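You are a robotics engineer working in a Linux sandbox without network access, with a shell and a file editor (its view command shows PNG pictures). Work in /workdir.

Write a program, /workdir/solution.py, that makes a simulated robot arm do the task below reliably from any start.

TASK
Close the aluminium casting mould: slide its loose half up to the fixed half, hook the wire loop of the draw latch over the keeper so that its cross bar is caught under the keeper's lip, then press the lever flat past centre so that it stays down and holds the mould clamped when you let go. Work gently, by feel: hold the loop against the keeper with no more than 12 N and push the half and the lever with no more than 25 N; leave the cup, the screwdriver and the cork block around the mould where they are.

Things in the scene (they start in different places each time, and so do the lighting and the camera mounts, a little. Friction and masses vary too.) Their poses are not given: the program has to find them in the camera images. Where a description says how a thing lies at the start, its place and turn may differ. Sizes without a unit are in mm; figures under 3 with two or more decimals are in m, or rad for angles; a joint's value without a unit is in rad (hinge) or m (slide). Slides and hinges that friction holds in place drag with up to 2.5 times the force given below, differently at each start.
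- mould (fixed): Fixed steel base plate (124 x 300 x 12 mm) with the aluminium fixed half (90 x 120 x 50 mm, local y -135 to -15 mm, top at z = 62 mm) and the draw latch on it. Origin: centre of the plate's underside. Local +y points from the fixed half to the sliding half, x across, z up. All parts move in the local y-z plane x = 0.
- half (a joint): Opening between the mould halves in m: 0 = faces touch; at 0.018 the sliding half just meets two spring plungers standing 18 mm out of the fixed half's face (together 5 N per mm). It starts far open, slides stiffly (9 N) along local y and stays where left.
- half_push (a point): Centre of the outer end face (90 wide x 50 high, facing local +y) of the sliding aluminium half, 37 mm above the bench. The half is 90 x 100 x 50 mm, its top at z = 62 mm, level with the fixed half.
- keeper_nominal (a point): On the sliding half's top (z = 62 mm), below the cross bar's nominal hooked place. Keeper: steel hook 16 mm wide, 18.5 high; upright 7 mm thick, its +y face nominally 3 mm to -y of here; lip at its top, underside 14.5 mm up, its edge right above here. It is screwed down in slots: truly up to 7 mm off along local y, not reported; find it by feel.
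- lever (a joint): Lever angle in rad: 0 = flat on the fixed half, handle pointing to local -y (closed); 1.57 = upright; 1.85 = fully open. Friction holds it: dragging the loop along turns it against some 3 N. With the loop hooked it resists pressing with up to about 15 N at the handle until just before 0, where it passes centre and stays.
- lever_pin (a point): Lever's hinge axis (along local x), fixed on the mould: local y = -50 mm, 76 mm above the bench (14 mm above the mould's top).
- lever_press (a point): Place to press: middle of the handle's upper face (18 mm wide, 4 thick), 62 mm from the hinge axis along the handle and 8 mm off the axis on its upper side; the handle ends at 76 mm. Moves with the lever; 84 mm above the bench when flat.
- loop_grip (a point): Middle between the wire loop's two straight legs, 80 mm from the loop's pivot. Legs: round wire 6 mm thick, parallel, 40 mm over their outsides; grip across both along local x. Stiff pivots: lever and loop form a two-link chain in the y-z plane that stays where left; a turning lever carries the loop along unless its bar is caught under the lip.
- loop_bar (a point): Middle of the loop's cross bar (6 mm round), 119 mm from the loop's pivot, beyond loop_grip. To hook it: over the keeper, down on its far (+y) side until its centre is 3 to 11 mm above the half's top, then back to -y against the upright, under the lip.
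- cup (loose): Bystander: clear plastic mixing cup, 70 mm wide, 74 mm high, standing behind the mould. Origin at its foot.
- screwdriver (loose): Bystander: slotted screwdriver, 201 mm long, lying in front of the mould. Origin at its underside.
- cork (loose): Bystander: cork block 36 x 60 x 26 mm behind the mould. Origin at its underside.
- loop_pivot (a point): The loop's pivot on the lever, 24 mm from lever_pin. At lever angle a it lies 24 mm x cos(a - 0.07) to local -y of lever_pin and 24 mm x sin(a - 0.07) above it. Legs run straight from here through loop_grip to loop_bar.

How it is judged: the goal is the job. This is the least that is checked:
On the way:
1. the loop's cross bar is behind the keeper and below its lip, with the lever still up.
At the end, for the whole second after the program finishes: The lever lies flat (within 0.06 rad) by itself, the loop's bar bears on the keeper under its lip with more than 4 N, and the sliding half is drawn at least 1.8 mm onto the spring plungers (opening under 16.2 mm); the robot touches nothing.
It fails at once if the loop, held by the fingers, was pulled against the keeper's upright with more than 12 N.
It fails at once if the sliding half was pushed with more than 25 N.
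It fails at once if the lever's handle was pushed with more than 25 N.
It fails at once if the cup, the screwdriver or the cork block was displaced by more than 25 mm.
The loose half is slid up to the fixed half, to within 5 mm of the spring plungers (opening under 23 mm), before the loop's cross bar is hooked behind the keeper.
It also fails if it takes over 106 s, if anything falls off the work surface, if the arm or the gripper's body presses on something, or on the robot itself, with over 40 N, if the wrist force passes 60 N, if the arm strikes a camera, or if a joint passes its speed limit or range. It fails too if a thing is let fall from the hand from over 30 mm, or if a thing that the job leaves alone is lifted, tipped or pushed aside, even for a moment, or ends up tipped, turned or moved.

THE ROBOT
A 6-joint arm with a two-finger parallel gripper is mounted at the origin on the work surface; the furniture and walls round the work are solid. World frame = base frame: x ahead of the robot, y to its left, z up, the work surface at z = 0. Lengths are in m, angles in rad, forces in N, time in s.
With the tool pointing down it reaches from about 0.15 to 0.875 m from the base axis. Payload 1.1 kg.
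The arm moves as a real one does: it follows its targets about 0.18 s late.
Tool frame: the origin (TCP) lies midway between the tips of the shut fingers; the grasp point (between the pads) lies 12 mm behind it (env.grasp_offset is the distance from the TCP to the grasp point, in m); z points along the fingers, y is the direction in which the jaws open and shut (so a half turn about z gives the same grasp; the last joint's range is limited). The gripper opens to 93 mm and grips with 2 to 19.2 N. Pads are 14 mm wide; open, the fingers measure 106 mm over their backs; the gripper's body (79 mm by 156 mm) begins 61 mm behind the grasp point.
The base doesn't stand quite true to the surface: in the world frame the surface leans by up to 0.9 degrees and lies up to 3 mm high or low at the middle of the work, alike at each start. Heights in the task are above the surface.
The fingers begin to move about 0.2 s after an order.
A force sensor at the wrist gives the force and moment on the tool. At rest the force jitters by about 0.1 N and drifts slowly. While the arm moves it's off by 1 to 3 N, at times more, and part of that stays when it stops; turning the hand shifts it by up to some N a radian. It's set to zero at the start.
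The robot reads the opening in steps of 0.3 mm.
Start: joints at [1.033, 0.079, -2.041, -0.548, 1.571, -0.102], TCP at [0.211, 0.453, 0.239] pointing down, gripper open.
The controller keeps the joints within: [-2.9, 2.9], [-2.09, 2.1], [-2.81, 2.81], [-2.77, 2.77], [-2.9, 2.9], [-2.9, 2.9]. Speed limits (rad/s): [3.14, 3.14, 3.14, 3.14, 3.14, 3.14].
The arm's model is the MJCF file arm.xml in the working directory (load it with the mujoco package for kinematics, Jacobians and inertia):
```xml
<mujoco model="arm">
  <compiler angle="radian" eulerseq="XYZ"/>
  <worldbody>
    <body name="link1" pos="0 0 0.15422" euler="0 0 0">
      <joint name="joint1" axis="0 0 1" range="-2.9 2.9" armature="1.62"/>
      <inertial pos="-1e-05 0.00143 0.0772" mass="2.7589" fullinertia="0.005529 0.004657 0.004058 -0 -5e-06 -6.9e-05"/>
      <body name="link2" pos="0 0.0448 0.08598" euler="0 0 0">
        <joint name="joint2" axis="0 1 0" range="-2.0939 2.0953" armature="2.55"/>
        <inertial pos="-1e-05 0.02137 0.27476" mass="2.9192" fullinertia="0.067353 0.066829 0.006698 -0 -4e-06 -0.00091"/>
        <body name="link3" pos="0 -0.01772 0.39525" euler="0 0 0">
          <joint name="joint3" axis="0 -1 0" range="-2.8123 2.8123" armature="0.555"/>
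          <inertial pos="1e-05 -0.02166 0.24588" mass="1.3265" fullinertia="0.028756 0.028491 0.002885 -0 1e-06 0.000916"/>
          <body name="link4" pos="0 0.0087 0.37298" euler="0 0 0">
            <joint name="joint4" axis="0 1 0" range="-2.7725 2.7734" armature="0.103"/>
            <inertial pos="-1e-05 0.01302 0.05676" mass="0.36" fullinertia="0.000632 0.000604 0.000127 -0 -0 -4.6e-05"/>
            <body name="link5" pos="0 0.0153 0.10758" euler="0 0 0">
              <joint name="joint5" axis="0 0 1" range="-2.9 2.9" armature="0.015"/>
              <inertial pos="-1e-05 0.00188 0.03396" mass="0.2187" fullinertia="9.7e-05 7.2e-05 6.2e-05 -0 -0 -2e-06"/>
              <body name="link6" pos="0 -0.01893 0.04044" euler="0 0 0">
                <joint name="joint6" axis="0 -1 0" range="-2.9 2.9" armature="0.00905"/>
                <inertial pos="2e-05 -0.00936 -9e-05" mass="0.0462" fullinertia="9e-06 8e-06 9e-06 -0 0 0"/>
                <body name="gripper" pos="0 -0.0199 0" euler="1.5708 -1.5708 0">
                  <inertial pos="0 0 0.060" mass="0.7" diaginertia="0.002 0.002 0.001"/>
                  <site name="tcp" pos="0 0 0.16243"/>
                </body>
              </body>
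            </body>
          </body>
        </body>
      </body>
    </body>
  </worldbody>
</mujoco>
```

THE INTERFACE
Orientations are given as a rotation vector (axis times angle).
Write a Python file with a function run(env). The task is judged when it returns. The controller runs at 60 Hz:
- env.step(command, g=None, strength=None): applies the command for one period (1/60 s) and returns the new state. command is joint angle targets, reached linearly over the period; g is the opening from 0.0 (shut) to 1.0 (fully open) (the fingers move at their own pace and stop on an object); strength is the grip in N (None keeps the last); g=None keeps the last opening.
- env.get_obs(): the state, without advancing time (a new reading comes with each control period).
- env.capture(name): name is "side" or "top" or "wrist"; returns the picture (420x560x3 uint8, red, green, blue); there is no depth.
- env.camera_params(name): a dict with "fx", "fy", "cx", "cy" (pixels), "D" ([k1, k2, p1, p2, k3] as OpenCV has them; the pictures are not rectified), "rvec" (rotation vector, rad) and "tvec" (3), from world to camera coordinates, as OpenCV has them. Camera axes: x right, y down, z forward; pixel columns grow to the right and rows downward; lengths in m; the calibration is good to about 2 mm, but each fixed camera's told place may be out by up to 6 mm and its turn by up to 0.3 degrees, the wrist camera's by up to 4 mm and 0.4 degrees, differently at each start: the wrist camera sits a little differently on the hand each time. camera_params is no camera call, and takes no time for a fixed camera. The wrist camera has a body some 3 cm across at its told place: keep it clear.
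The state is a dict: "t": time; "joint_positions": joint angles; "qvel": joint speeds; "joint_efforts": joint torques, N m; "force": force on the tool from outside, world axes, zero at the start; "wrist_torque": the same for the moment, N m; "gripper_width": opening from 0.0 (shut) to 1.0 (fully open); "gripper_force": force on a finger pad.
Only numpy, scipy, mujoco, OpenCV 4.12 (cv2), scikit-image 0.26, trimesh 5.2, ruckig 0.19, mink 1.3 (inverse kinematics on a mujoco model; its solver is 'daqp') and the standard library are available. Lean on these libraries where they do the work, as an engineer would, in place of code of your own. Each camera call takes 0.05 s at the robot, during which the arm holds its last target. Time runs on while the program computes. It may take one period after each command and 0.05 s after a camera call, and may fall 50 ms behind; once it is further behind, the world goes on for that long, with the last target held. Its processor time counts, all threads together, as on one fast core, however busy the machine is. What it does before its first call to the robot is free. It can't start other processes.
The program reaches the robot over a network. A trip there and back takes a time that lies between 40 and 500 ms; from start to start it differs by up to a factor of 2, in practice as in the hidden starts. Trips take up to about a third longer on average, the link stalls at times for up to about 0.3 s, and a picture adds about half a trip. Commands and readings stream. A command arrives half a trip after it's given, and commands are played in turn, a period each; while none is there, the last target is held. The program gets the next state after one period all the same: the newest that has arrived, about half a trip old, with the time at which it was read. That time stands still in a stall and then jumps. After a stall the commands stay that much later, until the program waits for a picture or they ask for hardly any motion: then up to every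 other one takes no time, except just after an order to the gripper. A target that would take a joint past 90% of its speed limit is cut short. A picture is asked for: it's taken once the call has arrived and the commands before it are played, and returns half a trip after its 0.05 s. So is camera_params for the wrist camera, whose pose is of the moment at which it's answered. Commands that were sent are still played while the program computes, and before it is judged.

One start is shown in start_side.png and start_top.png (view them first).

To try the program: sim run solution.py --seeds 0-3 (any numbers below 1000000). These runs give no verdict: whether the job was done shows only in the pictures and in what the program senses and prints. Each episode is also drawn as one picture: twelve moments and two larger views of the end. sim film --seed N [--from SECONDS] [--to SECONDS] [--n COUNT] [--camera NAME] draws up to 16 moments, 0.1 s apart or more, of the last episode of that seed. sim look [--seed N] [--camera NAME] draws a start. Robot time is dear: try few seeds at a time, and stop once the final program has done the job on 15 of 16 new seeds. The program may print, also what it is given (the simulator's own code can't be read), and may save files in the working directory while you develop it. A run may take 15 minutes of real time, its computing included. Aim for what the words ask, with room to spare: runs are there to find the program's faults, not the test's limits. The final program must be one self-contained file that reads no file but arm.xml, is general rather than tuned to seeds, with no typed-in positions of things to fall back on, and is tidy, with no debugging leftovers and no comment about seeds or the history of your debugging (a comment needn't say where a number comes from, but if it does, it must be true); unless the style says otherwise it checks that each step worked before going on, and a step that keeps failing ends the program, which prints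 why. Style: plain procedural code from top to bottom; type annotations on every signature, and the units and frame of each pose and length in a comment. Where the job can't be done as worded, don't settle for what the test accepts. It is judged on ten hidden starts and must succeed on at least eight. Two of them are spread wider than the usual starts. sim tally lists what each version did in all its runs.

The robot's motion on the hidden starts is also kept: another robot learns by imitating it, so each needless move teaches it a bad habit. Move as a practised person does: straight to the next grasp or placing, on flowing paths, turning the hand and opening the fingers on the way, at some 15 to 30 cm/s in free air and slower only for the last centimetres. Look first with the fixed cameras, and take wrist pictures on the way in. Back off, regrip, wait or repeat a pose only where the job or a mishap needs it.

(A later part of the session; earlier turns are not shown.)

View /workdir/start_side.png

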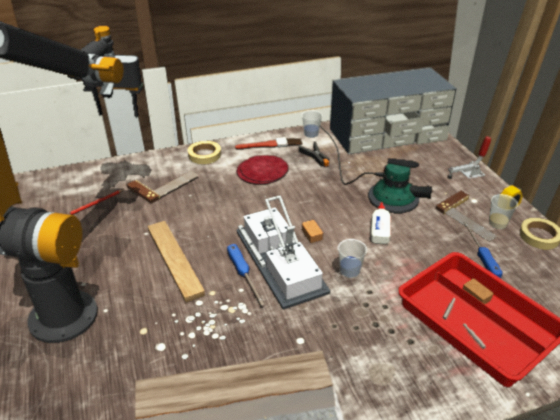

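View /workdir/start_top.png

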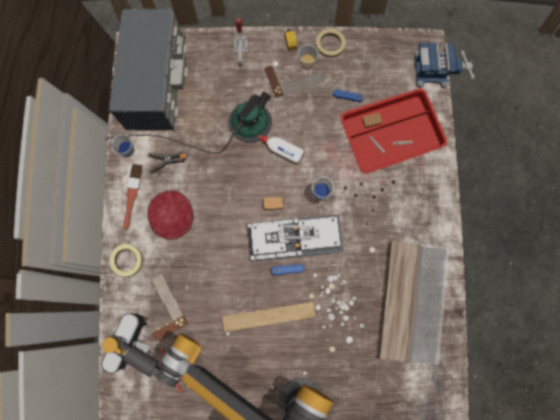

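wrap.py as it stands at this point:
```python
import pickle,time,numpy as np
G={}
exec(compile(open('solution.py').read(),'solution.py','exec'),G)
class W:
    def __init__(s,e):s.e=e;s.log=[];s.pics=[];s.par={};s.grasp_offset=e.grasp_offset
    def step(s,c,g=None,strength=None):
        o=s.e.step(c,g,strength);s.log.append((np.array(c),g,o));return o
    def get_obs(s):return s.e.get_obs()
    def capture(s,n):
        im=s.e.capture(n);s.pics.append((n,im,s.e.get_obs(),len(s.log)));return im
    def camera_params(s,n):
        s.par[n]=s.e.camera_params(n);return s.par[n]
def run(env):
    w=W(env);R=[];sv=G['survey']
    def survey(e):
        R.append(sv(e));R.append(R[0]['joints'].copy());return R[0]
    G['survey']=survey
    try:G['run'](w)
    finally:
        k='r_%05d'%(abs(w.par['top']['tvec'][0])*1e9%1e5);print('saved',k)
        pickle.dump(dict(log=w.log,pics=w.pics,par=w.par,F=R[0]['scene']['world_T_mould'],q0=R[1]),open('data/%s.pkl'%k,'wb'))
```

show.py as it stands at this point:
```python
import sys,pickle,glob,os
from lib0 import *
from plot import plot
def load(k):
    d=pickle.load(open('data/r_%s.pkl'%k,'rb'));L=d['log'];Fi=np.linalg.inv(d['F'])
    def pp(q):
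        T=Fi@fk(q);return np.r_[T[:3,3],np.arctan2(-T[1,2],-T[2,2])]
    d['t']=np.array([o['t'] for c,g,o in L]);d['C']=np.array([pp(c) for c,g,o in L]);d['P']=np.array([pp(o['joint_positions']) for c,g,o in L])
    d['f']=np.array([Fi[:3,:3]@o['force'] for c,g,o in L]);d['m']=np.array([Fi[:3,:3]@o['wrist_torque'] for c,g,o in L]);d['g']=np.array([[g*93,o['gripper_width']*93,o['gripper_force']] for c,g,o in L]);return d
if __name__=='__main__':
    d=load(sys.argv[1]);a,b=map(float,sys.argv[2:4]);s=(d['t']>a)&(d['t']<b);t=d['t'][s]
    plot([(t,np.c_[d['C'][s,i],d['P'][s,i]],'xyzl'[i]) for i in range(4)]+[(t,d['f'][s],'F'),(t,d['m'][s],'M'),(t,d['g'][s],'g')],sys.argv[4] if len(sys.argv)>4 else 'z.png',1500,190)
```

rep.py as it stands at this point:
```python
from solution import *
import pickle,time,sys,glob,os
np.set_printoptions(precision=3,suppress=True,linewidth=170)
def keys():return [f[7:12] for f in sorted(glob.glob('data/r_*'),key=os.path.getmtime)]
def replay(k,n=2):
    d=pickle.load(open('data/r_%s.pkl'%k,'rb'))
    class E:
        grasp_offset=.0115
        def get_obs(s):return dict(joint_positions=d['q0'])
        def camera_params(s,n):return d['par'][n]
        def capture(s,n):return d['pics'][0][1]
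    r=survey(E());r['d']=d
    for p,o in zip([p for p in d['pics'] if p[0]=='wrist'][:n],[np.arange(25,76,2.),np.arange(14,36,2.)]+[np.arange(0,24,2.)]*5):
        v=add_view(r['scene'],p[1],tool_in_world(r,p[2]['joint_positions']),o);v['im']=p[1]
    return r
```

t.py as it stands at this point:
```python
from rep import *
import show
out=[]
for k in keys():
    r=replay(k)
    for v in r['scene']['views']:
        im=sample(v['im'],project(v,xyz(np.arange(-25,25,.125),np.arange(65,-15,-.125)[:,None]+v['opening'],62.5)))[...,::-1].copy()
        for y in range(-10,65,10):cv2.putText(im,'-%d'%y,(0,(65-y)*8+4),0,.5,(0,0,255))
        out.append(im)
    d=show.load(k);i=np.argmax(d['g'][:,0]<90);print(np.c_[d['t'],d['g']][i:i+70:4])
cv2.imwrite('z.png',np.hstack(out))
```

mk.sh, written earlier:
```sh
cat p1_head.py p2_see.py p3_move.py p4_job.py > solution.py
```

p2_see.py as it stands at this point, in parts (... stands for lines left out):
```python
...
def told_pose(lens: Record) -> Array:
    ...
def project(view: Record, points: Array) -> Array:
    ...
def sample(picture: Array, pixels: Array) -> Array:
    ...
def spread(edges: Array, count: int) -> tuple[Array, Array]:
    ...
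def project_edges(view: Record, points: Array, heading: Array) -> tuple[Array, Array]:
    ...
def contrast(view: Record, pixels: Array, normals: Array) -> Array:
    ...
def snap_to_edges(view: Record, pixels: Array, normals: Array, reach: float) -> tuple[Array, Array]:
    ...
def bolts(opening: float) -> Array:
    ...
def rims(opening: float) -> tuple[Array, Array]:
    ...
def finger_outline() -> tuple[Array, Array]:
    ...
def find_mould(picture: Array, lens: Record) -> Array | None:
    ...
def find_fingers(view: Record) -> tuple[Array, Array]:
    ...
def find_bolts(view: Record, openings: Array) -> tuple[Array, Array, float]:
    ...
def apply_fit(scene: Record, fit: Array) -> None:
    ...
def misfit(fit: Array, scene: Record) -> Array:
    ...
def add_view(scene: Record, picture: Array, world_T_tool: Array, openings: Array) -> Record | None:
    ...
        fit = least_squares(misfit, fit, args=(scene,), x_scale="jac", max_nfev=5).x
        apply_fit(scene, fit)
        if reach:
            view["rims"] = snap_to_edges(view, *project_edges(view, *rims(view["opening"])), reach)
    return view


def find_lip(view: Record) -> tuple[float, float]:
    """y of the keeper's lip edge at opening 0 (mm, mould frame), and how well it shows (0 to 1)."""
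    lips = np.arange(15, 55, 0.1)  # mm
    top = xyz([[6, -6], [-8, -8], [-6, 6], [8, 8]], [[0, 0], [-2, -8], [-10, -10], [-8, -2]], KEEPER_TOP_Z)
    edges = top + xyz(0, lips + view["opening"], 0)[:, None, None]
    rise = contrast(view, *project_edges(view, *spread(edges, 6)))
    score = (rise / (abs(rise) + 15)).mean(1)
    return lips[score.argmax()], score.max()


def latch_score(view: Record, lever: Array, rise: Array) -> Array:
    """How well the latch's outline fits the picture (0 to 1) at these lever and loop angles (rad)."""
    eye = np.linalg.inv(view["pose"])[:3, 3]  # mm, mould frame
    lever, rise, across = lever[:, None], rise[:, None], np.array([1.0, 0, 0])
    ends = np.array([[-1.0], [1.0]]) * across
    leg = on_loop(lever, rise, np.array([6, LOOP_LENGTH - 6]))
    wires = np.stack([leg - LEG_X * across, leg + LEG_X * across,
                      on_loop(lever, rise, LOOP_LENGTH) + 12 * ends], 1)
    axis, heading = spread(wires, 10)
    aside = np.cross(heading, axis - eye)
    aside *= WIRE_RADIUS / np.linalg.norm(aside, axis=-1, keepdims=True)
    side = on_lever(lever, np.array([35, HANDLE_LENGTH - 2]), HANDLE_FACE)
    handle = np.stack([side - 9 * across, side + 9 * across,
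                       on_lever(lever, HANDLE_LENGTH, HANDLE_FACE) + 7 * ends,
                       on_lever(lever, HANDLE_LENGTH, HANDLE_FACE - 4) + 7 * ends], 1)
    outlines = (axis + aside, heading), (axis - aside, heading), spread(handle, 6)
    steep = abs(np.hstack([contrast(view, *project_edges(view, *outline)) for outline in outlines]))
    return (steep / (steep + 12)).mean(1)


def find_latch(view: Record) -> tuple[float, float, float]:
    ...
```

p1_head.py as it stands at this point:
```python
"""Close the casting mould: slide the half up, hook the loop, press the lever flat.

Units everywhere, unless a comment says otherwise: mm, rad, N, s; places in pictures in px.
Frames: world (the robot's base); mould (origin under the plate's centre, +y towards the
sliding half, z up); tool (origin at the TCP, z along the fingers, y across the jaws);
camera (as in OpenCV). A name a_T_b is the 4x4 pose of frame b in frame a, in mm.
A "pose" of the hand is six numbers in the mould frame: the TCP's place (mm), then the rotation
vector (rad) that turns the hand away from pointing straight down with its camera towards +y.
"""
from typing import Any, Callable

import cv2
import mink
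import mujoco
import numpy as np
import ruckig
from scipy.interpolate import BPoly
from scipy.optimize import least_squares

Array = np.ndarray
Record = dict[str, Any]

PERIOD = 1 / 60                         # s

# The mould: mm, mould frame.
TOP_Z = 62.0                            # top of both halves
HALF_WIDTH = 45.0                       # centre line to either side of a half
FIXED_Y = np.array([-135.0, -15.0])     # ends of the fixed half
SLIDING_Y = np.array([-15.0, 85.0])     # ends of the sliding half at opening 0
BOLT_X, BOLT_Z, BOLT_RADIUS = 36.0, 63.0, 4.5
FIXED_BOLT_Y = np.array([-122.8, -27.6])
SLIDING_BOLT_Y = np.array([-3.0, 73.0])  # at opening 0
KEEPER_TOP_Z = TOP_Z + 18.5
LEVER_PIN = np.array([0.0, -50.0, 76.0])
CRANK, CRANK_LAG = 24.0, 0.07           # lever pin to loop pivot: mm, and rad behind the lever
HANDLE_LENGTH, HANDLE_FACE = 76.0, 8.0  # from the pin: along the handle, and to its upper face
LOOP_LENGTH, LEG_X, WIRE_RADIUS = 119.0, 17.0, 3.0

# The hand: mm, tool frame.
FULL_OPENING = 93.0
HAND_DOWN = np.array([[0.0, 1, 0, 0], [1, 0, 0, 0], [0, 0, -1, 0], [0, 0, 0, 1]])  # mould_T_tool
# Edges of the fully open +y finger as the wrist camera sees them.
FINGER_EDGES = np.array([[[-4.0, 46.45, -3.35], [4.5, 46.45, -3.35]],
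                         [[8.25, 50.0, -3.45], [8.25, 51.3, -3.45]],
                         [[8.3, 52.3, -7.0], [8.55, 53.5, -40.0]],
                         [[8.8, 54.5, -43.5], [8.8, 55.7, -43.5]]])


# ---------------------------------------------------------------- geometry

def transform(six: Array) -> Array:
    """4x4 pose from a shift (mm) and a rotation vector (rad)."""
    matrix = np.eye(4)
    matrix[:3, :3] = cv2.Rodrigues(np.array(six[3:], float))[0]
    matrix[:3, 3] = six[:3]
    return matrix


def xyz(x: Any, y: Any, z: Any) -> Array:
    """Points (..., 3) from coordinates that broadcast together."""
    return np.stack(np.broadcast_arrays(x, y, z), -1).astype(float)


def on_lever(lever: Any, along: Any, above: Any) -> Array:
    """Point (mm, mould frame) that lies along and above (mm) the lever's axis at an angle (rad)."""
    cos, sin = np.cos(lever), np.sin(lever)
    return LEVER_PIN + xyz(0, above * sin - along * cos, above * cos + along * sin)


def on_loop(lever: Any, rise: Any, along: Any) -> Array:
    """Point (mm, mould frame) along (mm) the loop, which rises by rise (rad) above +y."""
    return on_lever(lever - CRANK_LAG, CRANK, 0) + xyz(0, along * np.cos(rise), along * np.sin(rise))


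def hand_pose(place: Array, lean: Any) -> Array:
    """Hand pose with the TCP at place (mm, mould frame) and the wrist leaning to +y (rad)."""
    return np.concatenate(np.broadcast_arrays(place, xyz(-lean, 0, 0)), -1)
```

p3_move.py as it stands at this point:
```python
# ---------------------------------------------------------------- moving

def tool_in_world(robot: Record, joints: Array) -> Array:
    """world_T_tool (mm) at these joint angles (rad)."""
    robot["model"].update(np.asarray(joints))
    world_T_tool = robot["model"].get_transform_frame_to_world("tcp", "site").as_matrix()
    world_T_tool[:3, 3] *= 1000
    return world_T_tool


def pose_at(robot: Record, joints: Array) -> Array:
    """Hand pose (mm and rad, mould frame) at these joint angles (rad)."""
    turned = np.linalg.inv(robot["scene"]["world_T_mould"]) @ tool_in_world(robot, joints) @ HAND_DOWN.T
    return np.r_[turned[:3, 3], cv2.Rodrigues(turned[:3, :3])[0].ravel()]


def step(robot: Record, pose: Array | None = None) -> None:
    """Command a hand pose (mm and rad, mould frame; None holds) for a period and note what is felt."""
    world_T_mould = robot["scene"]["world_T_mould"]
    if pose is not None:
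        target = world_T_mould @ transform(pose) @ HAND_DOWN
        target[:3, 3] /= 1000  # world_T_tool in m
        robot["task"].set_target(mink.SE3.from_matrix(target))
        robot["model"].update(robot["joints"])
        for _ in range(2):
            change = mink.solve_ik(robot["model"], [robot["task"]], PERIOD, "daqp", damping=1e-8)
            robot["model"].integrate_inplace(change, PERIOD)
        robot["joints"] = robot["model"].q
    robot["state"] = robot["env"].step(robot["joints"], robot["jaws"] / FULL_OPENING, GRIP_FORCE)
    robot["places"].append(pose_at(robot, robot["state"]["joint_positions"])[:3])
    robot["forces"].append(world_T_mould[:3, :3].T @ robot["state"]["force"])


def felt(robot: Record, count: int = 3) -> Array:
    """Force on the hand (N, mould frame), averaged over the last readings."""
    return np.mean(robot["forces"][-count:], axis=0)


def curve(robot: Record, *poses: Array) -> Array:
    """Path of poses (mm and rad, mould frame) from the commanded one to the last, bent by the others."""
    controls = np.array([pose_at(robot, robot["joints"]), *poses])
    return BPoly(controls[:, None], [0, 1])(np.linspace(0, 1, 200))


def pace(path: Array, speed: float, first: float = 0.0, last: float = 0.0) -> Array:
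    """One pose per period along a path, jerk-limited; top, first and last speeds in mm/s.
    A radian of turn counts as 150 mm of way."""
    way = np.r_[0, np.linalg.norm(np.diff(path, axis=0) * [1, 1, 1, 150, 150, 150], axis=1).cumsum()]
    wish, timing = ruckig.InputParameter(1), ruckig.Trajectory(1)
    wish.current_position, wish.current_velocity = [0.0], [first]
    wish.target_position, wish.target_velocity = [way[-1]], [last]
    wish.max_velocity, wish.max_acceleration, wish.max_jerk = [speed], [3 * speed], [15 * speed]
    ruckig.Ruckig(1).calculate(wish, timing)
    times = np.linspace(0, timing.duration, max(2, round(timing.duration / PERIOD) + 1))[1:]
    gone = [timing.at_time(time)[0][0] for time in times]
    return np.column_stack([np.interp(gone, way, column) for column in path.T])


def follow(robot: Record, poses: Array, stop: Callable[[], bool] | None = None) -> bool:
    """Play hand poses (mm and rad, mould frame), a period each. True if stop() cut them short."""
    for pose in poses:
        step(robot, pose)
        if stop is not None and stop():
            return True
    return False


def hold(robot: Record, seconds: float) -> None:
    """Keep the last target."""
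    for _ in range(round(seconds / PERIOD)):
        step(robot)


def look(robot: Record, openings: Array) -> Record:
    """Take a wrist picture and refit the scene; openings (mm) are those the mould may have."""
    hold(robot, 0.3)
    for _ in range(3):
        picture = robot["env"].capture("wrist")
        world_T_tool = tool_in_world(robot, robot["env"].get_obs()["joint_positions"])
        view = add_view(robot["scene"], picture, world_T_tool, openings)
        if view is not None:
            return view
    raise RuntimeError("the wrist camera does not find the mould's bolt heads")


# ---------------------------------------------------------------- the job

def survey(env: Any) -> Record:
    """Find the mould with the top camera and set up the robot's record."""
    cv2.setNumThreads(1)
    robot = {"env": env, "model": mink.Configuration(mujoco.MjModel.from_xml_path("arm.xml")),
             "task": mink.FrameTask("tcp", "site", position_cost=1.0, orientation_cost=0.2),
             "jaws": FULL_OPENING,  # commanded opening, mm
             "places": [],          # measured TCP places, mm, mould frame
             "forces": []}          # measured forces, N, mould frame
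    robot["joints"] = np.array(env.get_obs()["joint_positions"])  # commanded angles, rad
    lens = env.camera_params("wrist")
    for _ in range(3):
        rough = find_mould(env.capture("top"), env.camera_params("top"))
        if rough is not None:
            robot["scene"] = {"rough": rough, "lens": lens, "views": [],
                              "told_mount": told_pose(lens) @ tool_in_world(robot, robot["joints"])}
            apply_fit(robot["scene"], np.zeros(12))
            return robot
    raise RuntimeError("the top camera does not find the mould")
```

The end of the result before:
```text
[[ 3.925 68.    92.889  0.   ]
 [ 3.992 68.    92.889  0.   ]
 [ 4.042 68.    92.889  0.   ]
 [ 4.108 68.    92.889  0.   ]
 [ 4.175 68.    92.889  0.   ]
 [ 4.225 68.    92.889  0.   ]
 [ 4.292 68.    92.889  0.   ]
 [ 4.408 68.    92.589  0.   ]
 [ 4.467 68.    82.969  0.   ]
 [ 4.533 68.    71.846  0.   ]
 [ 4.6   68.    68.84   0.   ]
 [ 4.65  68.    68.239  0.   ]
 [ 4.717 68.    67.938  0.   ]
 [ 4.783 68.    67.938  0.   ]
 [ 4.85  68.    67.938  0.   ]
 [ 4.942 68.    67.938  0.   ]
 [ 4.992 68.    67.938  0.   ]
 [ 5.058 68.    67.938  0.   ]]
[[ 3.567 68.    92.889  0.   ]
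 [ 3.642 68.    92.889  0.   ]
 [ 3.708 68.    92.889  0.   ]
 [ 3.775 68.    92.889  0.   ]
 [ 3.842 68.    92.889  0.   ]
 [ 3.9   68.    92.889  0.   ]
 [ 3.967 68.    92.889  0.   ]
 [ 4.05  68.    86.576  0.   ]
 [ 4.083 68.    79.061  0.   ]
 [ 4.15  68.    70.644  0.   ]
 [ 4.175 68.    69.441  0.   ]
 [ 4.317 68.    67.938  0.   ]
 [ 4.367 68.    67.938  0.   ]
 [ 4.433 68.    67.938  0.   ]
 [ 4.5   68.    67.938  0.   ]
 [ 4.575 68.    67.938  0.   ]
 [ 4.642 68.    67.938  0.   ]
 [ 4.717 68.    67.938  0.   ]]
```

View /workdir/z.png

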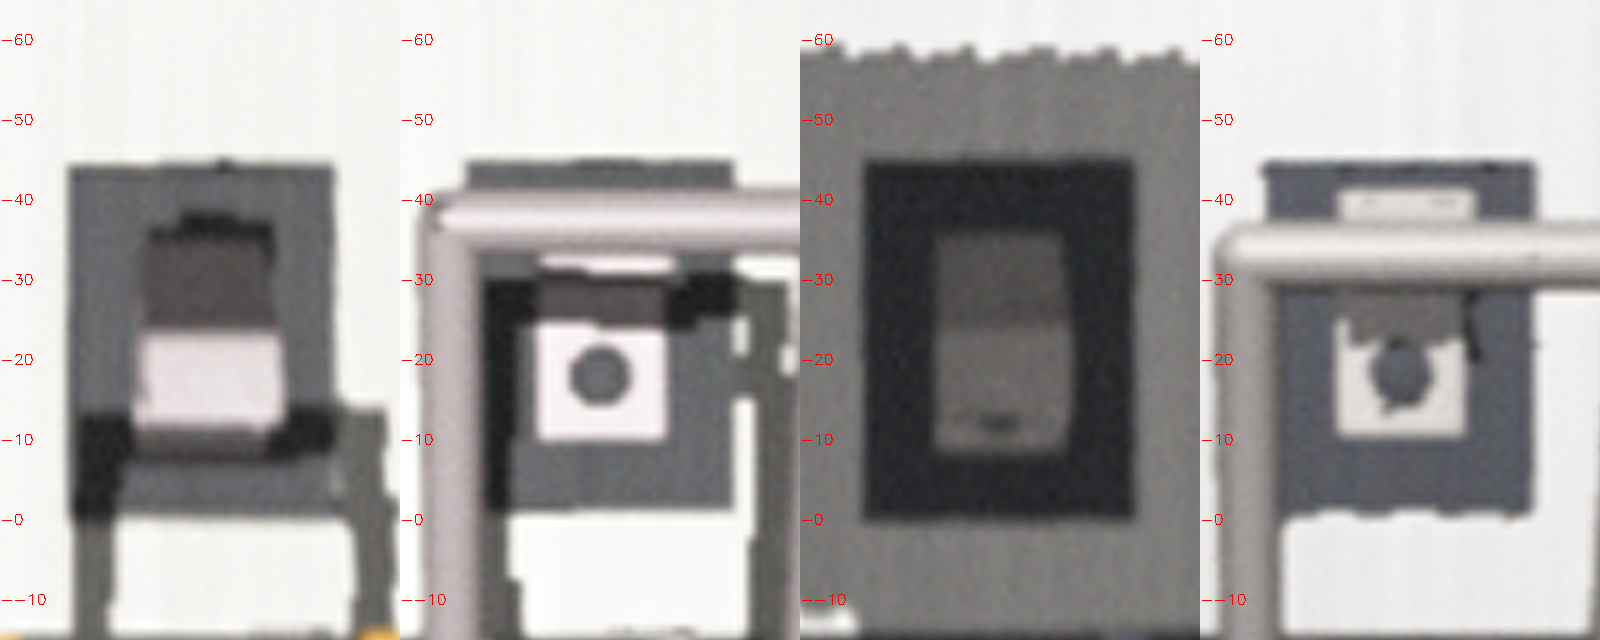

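```bash
cd /workdir; python - <<'E'
import re
s=open('p2_see.py').read()
a=s.index('def find_lip');b=s.index('def latch_score')
s=s[:a]+'''def find_lip(views: list[Record]) -> float:
    """y of the keeper's lip edge at opening 0 (mm, mould frame), searched along its slots."""
    lips = np.arange(27, 47, 0.1)  # mm
    score = np.zeros(len(lips))
    for view in views:
        edges = KEEPER_EDGES + xyz(0, lips + view["opening"], 0)[:, None, None]
        points, heading = spread(edges, 6)
        eye = np.linalg.inv(view["pose"])[:3, 3]  # mm, mould frame
        slant = (eye[1] - points[..., 1]) / (eye[2] - points[..., 2])
        crossing = points[..., 1] + slant * (KEEPER_TOP_Z - points[..., 2]) - points[:, :1, 1]
        hidden = (points[..., 2] < KEEPER_TOP_Z) & (crossing > -11)  # sight line meets the hook
        rise = contrast(view, *project_edges(view, points, heading))
        score += (~hidden * rise / (abs(rise) + 10)).sum(1)
    return lips[score.argmax()]


'''+s[b:]
open('p2_see.py','w').write(s)
s=open('p1_head.py').read()
s=s.replace('''LEVER_PIN =''','''# Edges across the keeper, y counted from its lip edge: its top, its screw, the end of its foot.
KEEPER_EDGES = np.array([[[6, 0, KEEPER_TOP_Z], [-6, 0, KEEPER_TOP_Z]],
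                         [[-1, -17.2, 65.5], [1, -17.2, 65.5]],
                         [[1, -24.8, 65.5], [-1, -24.8, 65.5]],
                         [[-6, -29, 64.5], [6, -29, 64.5]]])
PLUNGER_OPENING = 18.0                  # opening at which the half meets the plungers
LEVER_PIN =''',1).replace('from typing import Any, Callable','from typing import Any')
s=s.replace('''

# ---------------------------------------------------------------- geometry''','''TIP_EDGE = 6.0                          # TCP to the fingertips' edge, along -x
JOINT_STIFFNESS = np.array([1270.0, 1700, 820, 370, 185, 185])  # N m/rad

# How the job is done: mm, mould frame.
LOOK_PLACE, LOOK_LEAN = np.array([0.0, 160, 160]), 0.25   # TCP on the way to the half
HOVER_PLACE, HOVER_LEAN = np.array([0.0, 8, 180]), -0.22  # TCP on the way to the loop
WORK_JAWS = 68.0                        # clears the loop, yet both fingers meet the half's face
PUSH_Z, PUSH_LEAN = 42.0, 0.2
PUSHED_OPENING = PLUNGER_OPENING + 1.0
GRIP_ALONG, GRIP_LEAN = 80.0, 0.25      # from the loop's pivot; hand's lean with the loop level
HOOK_Z = TOP_Z + 7.0                    # centre of the hooked cross bar
PRESS_ALONG = 68.0                      # lever pin to the fingertips' edge
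GRIP_FORCE, HOOK_FORCE, PUSH_LIMIT = 18.0, 10.0, 24.0  # N


# ---------------------------------------------------------------- geometry''',1)
s+='''def latch_angles(point: Array, along: float) -> tuple[Array, Array]:
    """Lever angle and loop rise (rad) that put the place along (mm) the loop at point (mm, mould frame)."""
    dy, dz = point[..., 1] - LEVER_PIN[1], point[..., 2] - LEVER_PIN[2]
    reach = np.hypot(dy, dz)
    bend = np.arccos(np.clip((CRANK ** 2 + reach ** 2 - along ** 2) / (2 * CRANK * reach), -1, 1))
    lever = np.minimum(np.pi - np.arctan2(dz, dy) - bend + CRANK_LAG, LEVER_OPEN)
    return lever, np.arcsin((point - on_loop(lever, 0, 0))[..., 2] / along)


def gripping(lever: Any, rise: Any, depth: float) -> Array:
    """Hand pose (mm and rad, mould frame) with the TCP depth (mm) beyond the loop's legs."""
    lean = GRIP_LEAN - rise
    return hand_pose(on_loop(lever, rise, GRIP_ALONG) - depth * xyz(0, np.sin(lean), np.cos(lean)), lean)


def pressing(lever: Any, gap: float) -> Array:
    """Hand pose (mm and rad, mould frame) with the shut fingertips gap (mm) off the handle's face."""
    lean = 0.1 + 0.35 * lever
    edge = on_lever(lever, PRESS_ALONG, HANDLE_FACE + gap)
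    return hand_pose(edge + TIP_EDGE * xyz(0, np.cos(lean), -np.sin(lean)), lean)


'''
s=s.replace("HANDLE_LENGTH, HANDLE_FACE =","LEVER_OPEN = 1.85                       # rad\nHANDLE_LENGTH, HANDLE_FACE =",1)
open('p1_head.py','w').write(s)
s=open('p3_move.py').read()
a=s.index('def step');b=s.index('def felt')
s=s[:a]+'''def step(robot: Record, pose: Array | None = None) -> None:
    """Command a hand pose (mm and rad, mould frame; None holds) for a period and note what is felt.
    The joint targets lead by as much as the arm gives way while it exerts robot["load"]."""
    model, world_T_mould = robot["model"], robot["scene"]["world_T_mould"]
    model.update(robot["joints"])
    if pose is not None:
        target = world_T_mould @ transform(pose) @ HAND_DOWN
        target[:3, 3] /= 1000  # world_T_tool in m
        robot["task"].set_target(mink.SE3.from_matrix(target))
        for _ in range(2):
            model.integrate_inplace(mink.solve_ik(model, [robot["task"]], PERIOD, "daqp", 1e-8), PERIOD)
        robot["joints"] = model.q
    jacobian = np.zeros((3, 6))  # m/rad, world frame
    mujoco.mj_jacSite(model.model, model.data, jacobian, None, model.model.site("tcp").id)
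    lead = jacobian.T @ world_T_mould[:3, :3] @ robot["load"] / JOINT_STIFFNESS
    robot["state"] = robot["env"].step(robot["joints"] + lead, robot["jaws"] / FULL_OPENING, GRIP_FORCE)
    robot["pose"] = pose_at(robot, robot["state"]["joint_positions"])
    robot["forces"].append(world_T_mould[:3, :3].T @ robot["state"]["force"])


'''+s[b:]
a=s.index('def follow');b=s.index('def hold')
s=s[:a]+'''def follow(robot: Record, poses: Array) -> None:
    """Play hand poses (mm and rad, mould frame), a period each, easing off any load."""
    for pose in poses:
        robot["load"] = 0.85 * robot["load"]
        step(robot, pose)


'''+s[b:]
s=s.replace('''"places": [],          # measured TCP places, mm, mould frame''','''"load": np.zeros(3),   # force that the hand is expected to exert, N, mould frame
             "pose": None,          # measured hand pose, mm and rad, mould frame''')
open('p3_move.py','w').write(s)
E
cat > p4_job.py <<'E'
def push_half(robot: Record, opening: float, *via: Array) -> None:
    """Slide the half from its opening (mm) up to the plungers; via are poses that bend the way there."""
    speed = 18.0  # mm/s
    face_y = SLIDING_Y[1] + opening + TIP_EDGE  # TCP at first touch: mm, mould frame
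    travel = opening - PUSHED_OPENING
    behind, near, end = hand_pose(xyz(0, face_y + np.array([22, 5, 1.5 - travel]), PUSH_Z), PUSH_LEAN)
    follow(robot, pace(curve(robot, *via, behind, near), 220, last=speed))

    free, touch_y = felt(robot, 20), None
    for pose in [*pace(curve(robot, end), speed, first=speed), *[end] * 45]:
        robot["load"] = xyz(0, -np.clip(3 * (face_y - pose[1]), 0, 12), 0)
        step(robot, pose)
        if robot["pose"][1] > face_y + 3:
            free = felt(robot, 20)
        elif felt(robot)[1] - free[1] > 4:
            touch_y = robot["pose"][1]
            break
    if touch_y is None:
        raise RuntimeError("the fingers do not feel the sliding half")

    end = hand_pose(xyz(0, touch_y - travel, PUSH_Z), PUSH_LEAN)
    for pose in [*pace(curve(robot, end), 30, first=speed), *[end] * 15]:
        step(robot, pose)
        push = felt(robot)[1] - free[1]
        if push > PUSH_LIMIT:
            break
        if end[1] + 2 < robot["pose"][1] < touch_y - 1:  # sliding freely: push is the friction
            robot["load"] += 0.15 * (xyz(0, -push, 0) - robot["load"])


def grip_loop(robot: Record, lever: float, rise: float) -> bool:
    """Take the loop by its legs, at these angles (rad). True if it is between the pads."""
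    follow(robot, pace(curve(robot, gripping(lever, rise, 1000 * robot["env"].grasp_offset)), 150))
    robot["jaws"] = 0.0
    for _ in range(120):
        step(robot)
        width = robot["state"]["gripper_width"] * FULL_OPENING
        if abs(width - 2 * (LEG_X + WIRE_RADIUS)) < 3 and robot["state"]["gripper_force"] > GRIP_FORCE / 2:
            return True
    return False


def held_latch(robot: Record) -> tuple[Array, Array]:
    """Lever angle and loop rise (rad), from where the hand that holds the loop is measured to be."""
    lean, depth = -robot["pose"][3], 1000 * robot["env"].grasp_offset
    return latch_angles(robot["pose"][:3] + depth * xyz(0, np.sin(lean), np.cos(lean)), GRIP_ALONG)


def hook_loop(robot: Record, lever: float, rise: float, lip_y: float, free: Array) -> bool:
    """Swing the held loop from these angles (rad) down behind the lip (mm, mould frame) and draw
    it back until the upright stops it. True if the bar came to rest under the lip."""
    depth, speed = 1000 * robot["env"].grasp_offset, 10.0  # mm, mm/s
    bend = xyz(0, lip_y + np.array([10, 10, 4]), [KEEPER_TOP_Z + 5, HOOK_Z, HOOK_Z])
    bar = BPoly(bend[:, None], [0, 1])(np.linspace(0, 1, 50))  # mm, mould frame
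    swing = np.linspace([lever, rise], latch_angles(bar[0], LOOP_LENGTH), 100)
    follow(robot, pace(gripping(*swing.T, depth), 170, last=40))
    follow(robot, pace(gripping(*latch_angles(bar, LOOP_LENGTH), depth), 40, first=40, last=speed))

    bar_y = bar[-1, 1]
    for _ in range(240):
        held = on_loop(*held_latch(robot), LOOP_LENGTH)
        bar_y = min(bar_y, max(bar_y - speed * PERIOD, held[1] - HOOK_FORCE / 2.2))
        step(robot, gripping(*latch_angles(xyz(0, bar_y, HOOK_Z), LOOP_LENGTH), depth))
        if felt(robot)[1] - free[1] > HOOK_FORCE - 2 and held[1] < lip_y + 2:
            break
    print(held, lip_y, felt(robot) - free)
    return True


def press_lever(robot: Record, lever: float) -> None:
    """Let go of the loop and press the lever flat from this angle (rad) with the shut fingertips."""
    robot["jaws"] = 56.0
    hold(robot, 0.25)
    start = pose_at(robot, robot["joints"])
    lifted = start + [0, 10, 55, 0, 0, 0]
    for pose in pace(curve(robot, lifted, pressing(lever, 35), pressing(lever, 5)), 180, last=30):
        if pose[2] > start[2] + 30:
            robot["jaws"] = 0.0
        step(robot, pose)
    for pose in pace(pressing(np.linspace(lever + 5 / PRESS_ALONG, -0.02, 100), 0), 60, first=30):
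        step(robot, pose)
    hold(robot, 1.0)


def run(env: Any) -> None:
    robot = survey(env)
    follow(robot, pace(curve(robot, hand_pose(LOOK_PLACE, LOOK_LEAN)), 280))
    view = look(robot, np.arange(25.0, 76, 2))
    robot["jaws"] = WORK_JAWS
    push_half(robot, view["opening"])
    start = pose_at(robot, robot["joints"])
    follow(robot, pace(curve(robot, start + [0, 25, 5, 0, 0, 0], start + [0, 0, 160, 0.2, 0, 0], hand_pose(HOVER_PLACE, HOVER_LEAN)), 250))
    view = look(robot, np.arange(14.0, 36, 2))
    lever, rise, score = find_latch(view)
    lip = find_lip(robot["scene"]["views"])
    np.set_printoptions(precision=3, suppress=True, linewidth=200)
    print(robot["scene"]["fit"], lever, rise, score, lip)
    free = felt(robot, 10)
    print(grip_loop(robot, lever, rise))
    hook_loop(robot, lever, rise, lip + view["opening"], free)
    env.capture("wrist")
    lever = held_latch(robot)[0]
    print(lever)
    press_lever(robot, lever)
    start = pose_at(robot, robot["joints"])
    follow(robot, pace(curve(robot, start + [0, 0, 40, 0, 0, 0], hand_pose(xyz(0, -85, 160), -0.15)), 200))
    view = look(robot, np.arange(0.0, 24, 2))
    print(view["opening"])
E
sh mk.sh; sim run wrap.py --seeds 3
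```

```text
seed 3: ran (26.11 s, 0.61 s of it while the program computed)
  peaks (forces smoothed over 0.04 s; joint_speed as a share of its limit): {'wrist_N': 16.42, 'joint_speed': 0.3}
  printed:
    [-2.016  9.576 -0.114  0.015  0.013 -0.008 -0.41   0.172 -0.693 -0.004 -0.001 -0.001 47.228  0.1   -0.026  0.281 19.291 -0.101  0.033 -0.282] 1.5830000000000002 0.44 0.5402345671569877 39.10000000000017
    True
    [ 0.    65.938 71.338] 58.39079931616125 [-9.055  8.176 10.952]
    1.659140823672291
    19.219673184510086
    saved r_45966
seed 3 drawn, picture: /workdir/pics/film_8_3.png
1 run
```

```bash
cd /workdir; python show.py 45966 9.5 26; cat > pics.py <<'E'
import pickle,cv2,numpy as np,sys
I=[p[1][...,::-1] for k in sys.argv[1:] for p in pickle.load(open('data/r_%s.pkl'%k,'rb'))['pics'][1:]]
n=2 if len(I)<=4 else 4;I+=[I[0]*0]*(-len(I)%n)
cv2.imwrite('z2.png',cv2.resize(np.vstack([np.hstack(I[i:i+n]) for i in range(0,len(I),n)]),None,fx=3.2/n,fy=3.2/n,interpolation=2))
E
python pics.py 45966
```

View /workdir/z.png

View /workdir/z2.png

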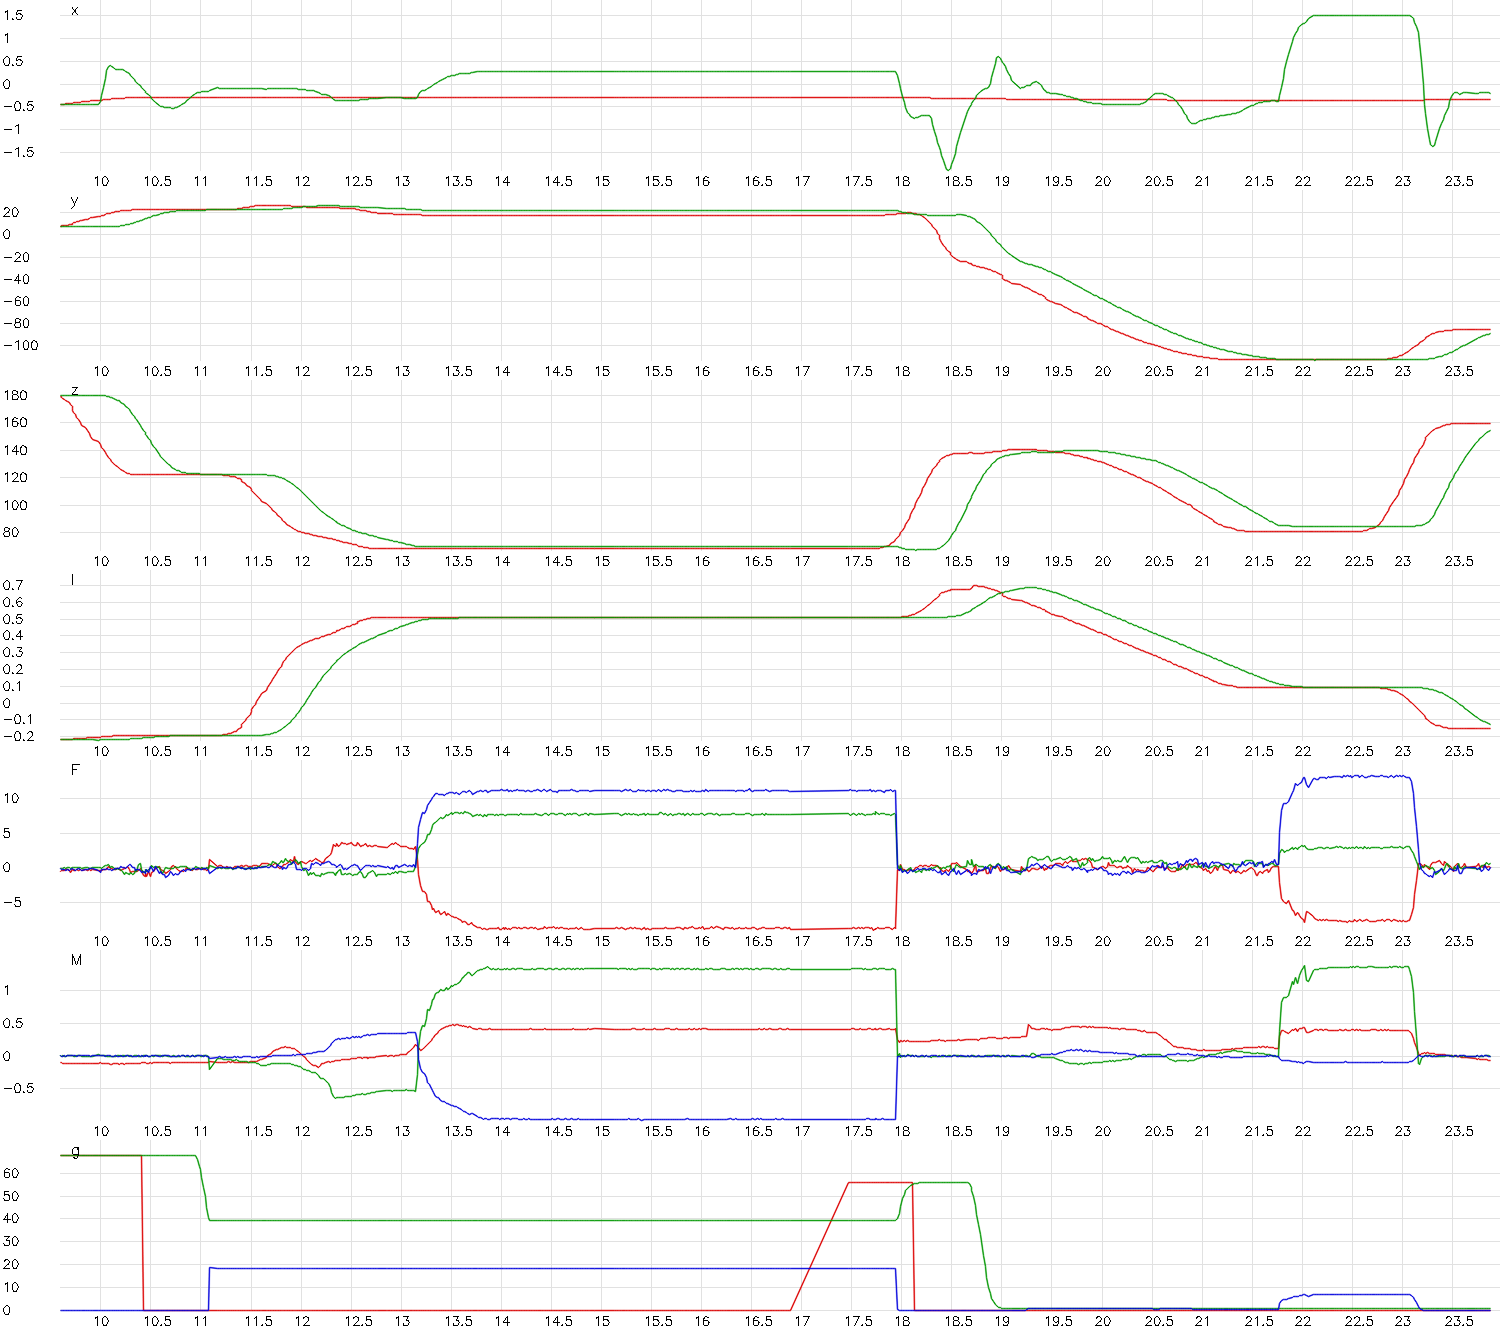

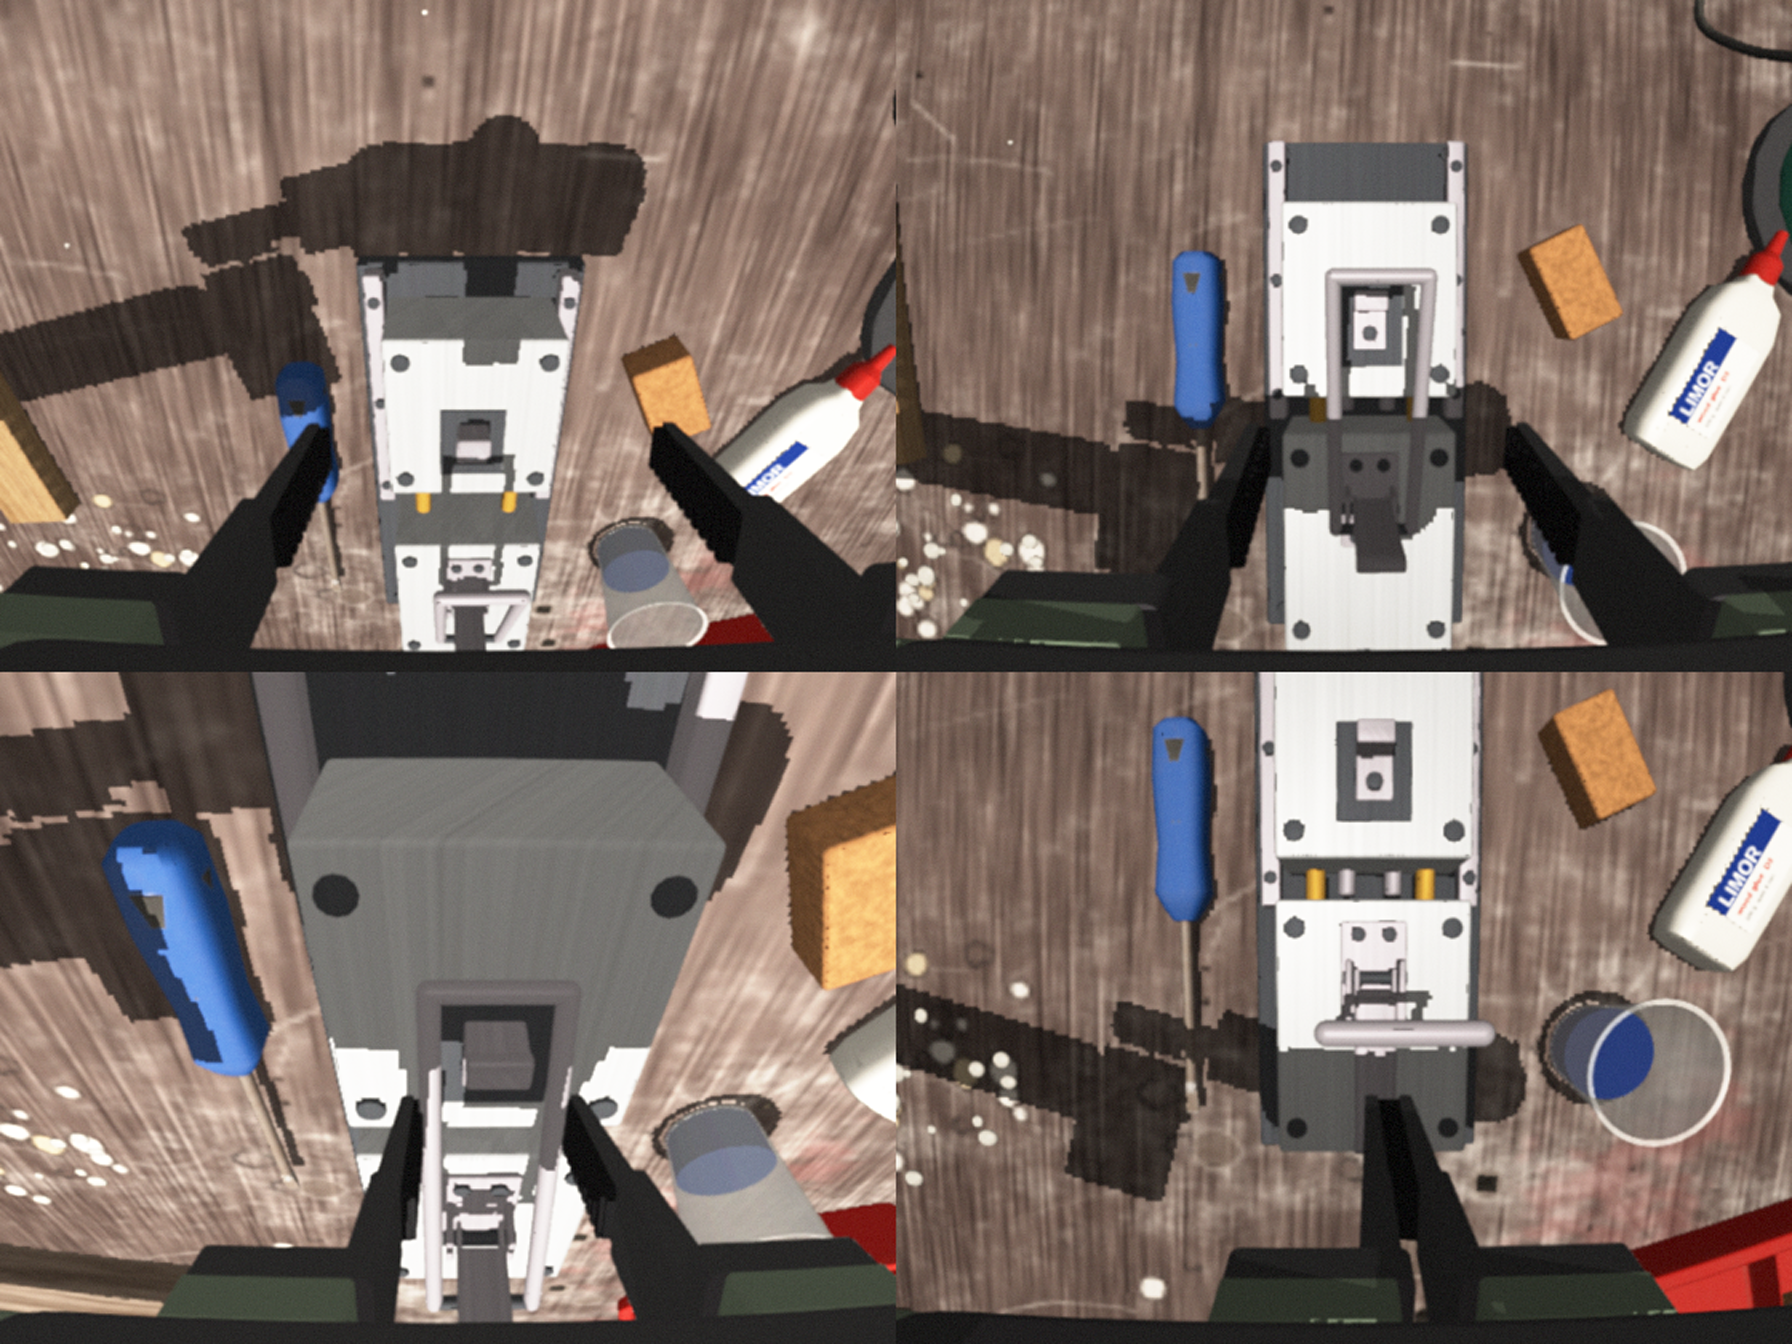

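```bash
cd /workdir; cat > t.py <<'E'
from rep import *
r=replay('45966',4);V=r['scene']['views'];print(r['scene']['fit'])
out=[]
for v,rs in((V[1],np.arange(.3,.5,.002)),(V[2],np.arange(-.36,-.2,.002))):
    A,R=np.meshgrid(np.arange(1.45,1.8,.005),rs);s=latch_score(v,A.ravel(),R.ravel()).reshape(A.shape)
    print(np.c_[rs,s.max(1),A[0][s.argmax(1)]][::3].T);i=s.argmax();a,ri=A.flat[i],R.flat[i];print(a,ri,on_loop(a,ri,119))
    im=cv2.resize(v['im'][...,::-1],None,fx=5,fy=5,interpolation=2)
    for p in [on_loop(a,ri,l)+[x,0,0] for l in(0,40,80,119) for x in(-17,17)]+[on_lever(a,76,h)+[x,0,0] for h in(4,8) for x in(-9,9)]:
        cv2.circle(im,tuple(((project(v,p)+.5)*5).astype(int)),3,(0,0,255),-1)
    out.append(im[750:2050,1150:1950])
cv2.imwrite('z.png',np.hstack(out))
E
python t.py
```

View /workdir/z.png

```text
[-1.623  9.674  0.513  0.012  0.012 -0.007 -0.229  0.434 -0.721 -0.002 -0.002 -0.    46.955 -0.041 -0.148  0.19  19.106 -0.309 -0.353 -0.573 19.521 -0.051 -0.184  0.004
 19.212  0.4    0.692  0.384]
[[0.3   0.306 0.312 0.318 0.324 0.33  0.336 0.342 0.348 0.354 0.36  0.366 0.372 0.378 0.384 0.39  0.396 0.402 0.408 0.414 0.42  0.426 0.432 0.438 0.444 0.45  0.456
  0.462 0.468 0.474 0.48  0.486 0.492 0.498]
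 [0.49  0.491 0.489 0.499 0.507 0.512 0.515 0.515 0.511 0.503 0.491 0.479 0.464 0.475 0.482 0.477 0.485 0.495 0.511 0.52  0.522 0.521 0.526 0.536 0.538 0.535 0.529
  0.514 0.496 0.471 0.459 0.454 0.447 0.436]
 [1.535 1.535 1.575 1.575 1.575 1.58  1.58  1.585 1.585 1.585 1.585 1.59  1.575 1.58  1.585 1.585 1.575 1.58  1.53  1.53  1.535 1.535 1.575 1.575 1.58  1.585 1.585
  1.585 1.585 1.59  1.585 1.585 1.585 1.585]]
1.5799999999999972 0.4420000000000001 [  0.     56.106 150.858]
[[-0.36  -0.354 -0.348 -0.342 -0.336 -0.33  -0.324 -0.318 -0.312 -0.306 -0.3   -0.294 -0.288 -0.282 -0.276 -0.27  -0.264 -0.258 -0.252 -0.246 -0.24  -0.234 -0.228
  -0.222 -0.216 -0.21  -0.204]
 [ 0.285  0.29   0.299  0.31   0.319  0.328  0.336  0.343  0.353  0.366  0.375  0.381  0.383  0.378  0.341  0.331  0.335  0.334  0.328  0.321  0.31   0.299  0.294
   0.293  0.293  0.291  0.29 ]
 [ 1.615  1.63   1.645  1.66   1.675  1.69   1.7    1.715  1.73   1.745  1.76   1.78   1.795  1.8    1.8    1.51   1.53   1.555  1.575  1.59   1.615  1.635  1.66
   1.69   1.7    1.72   1.735]]
1.7999999999999925 -0.2859999999999999 [ 0.    67.971 66.125]
```

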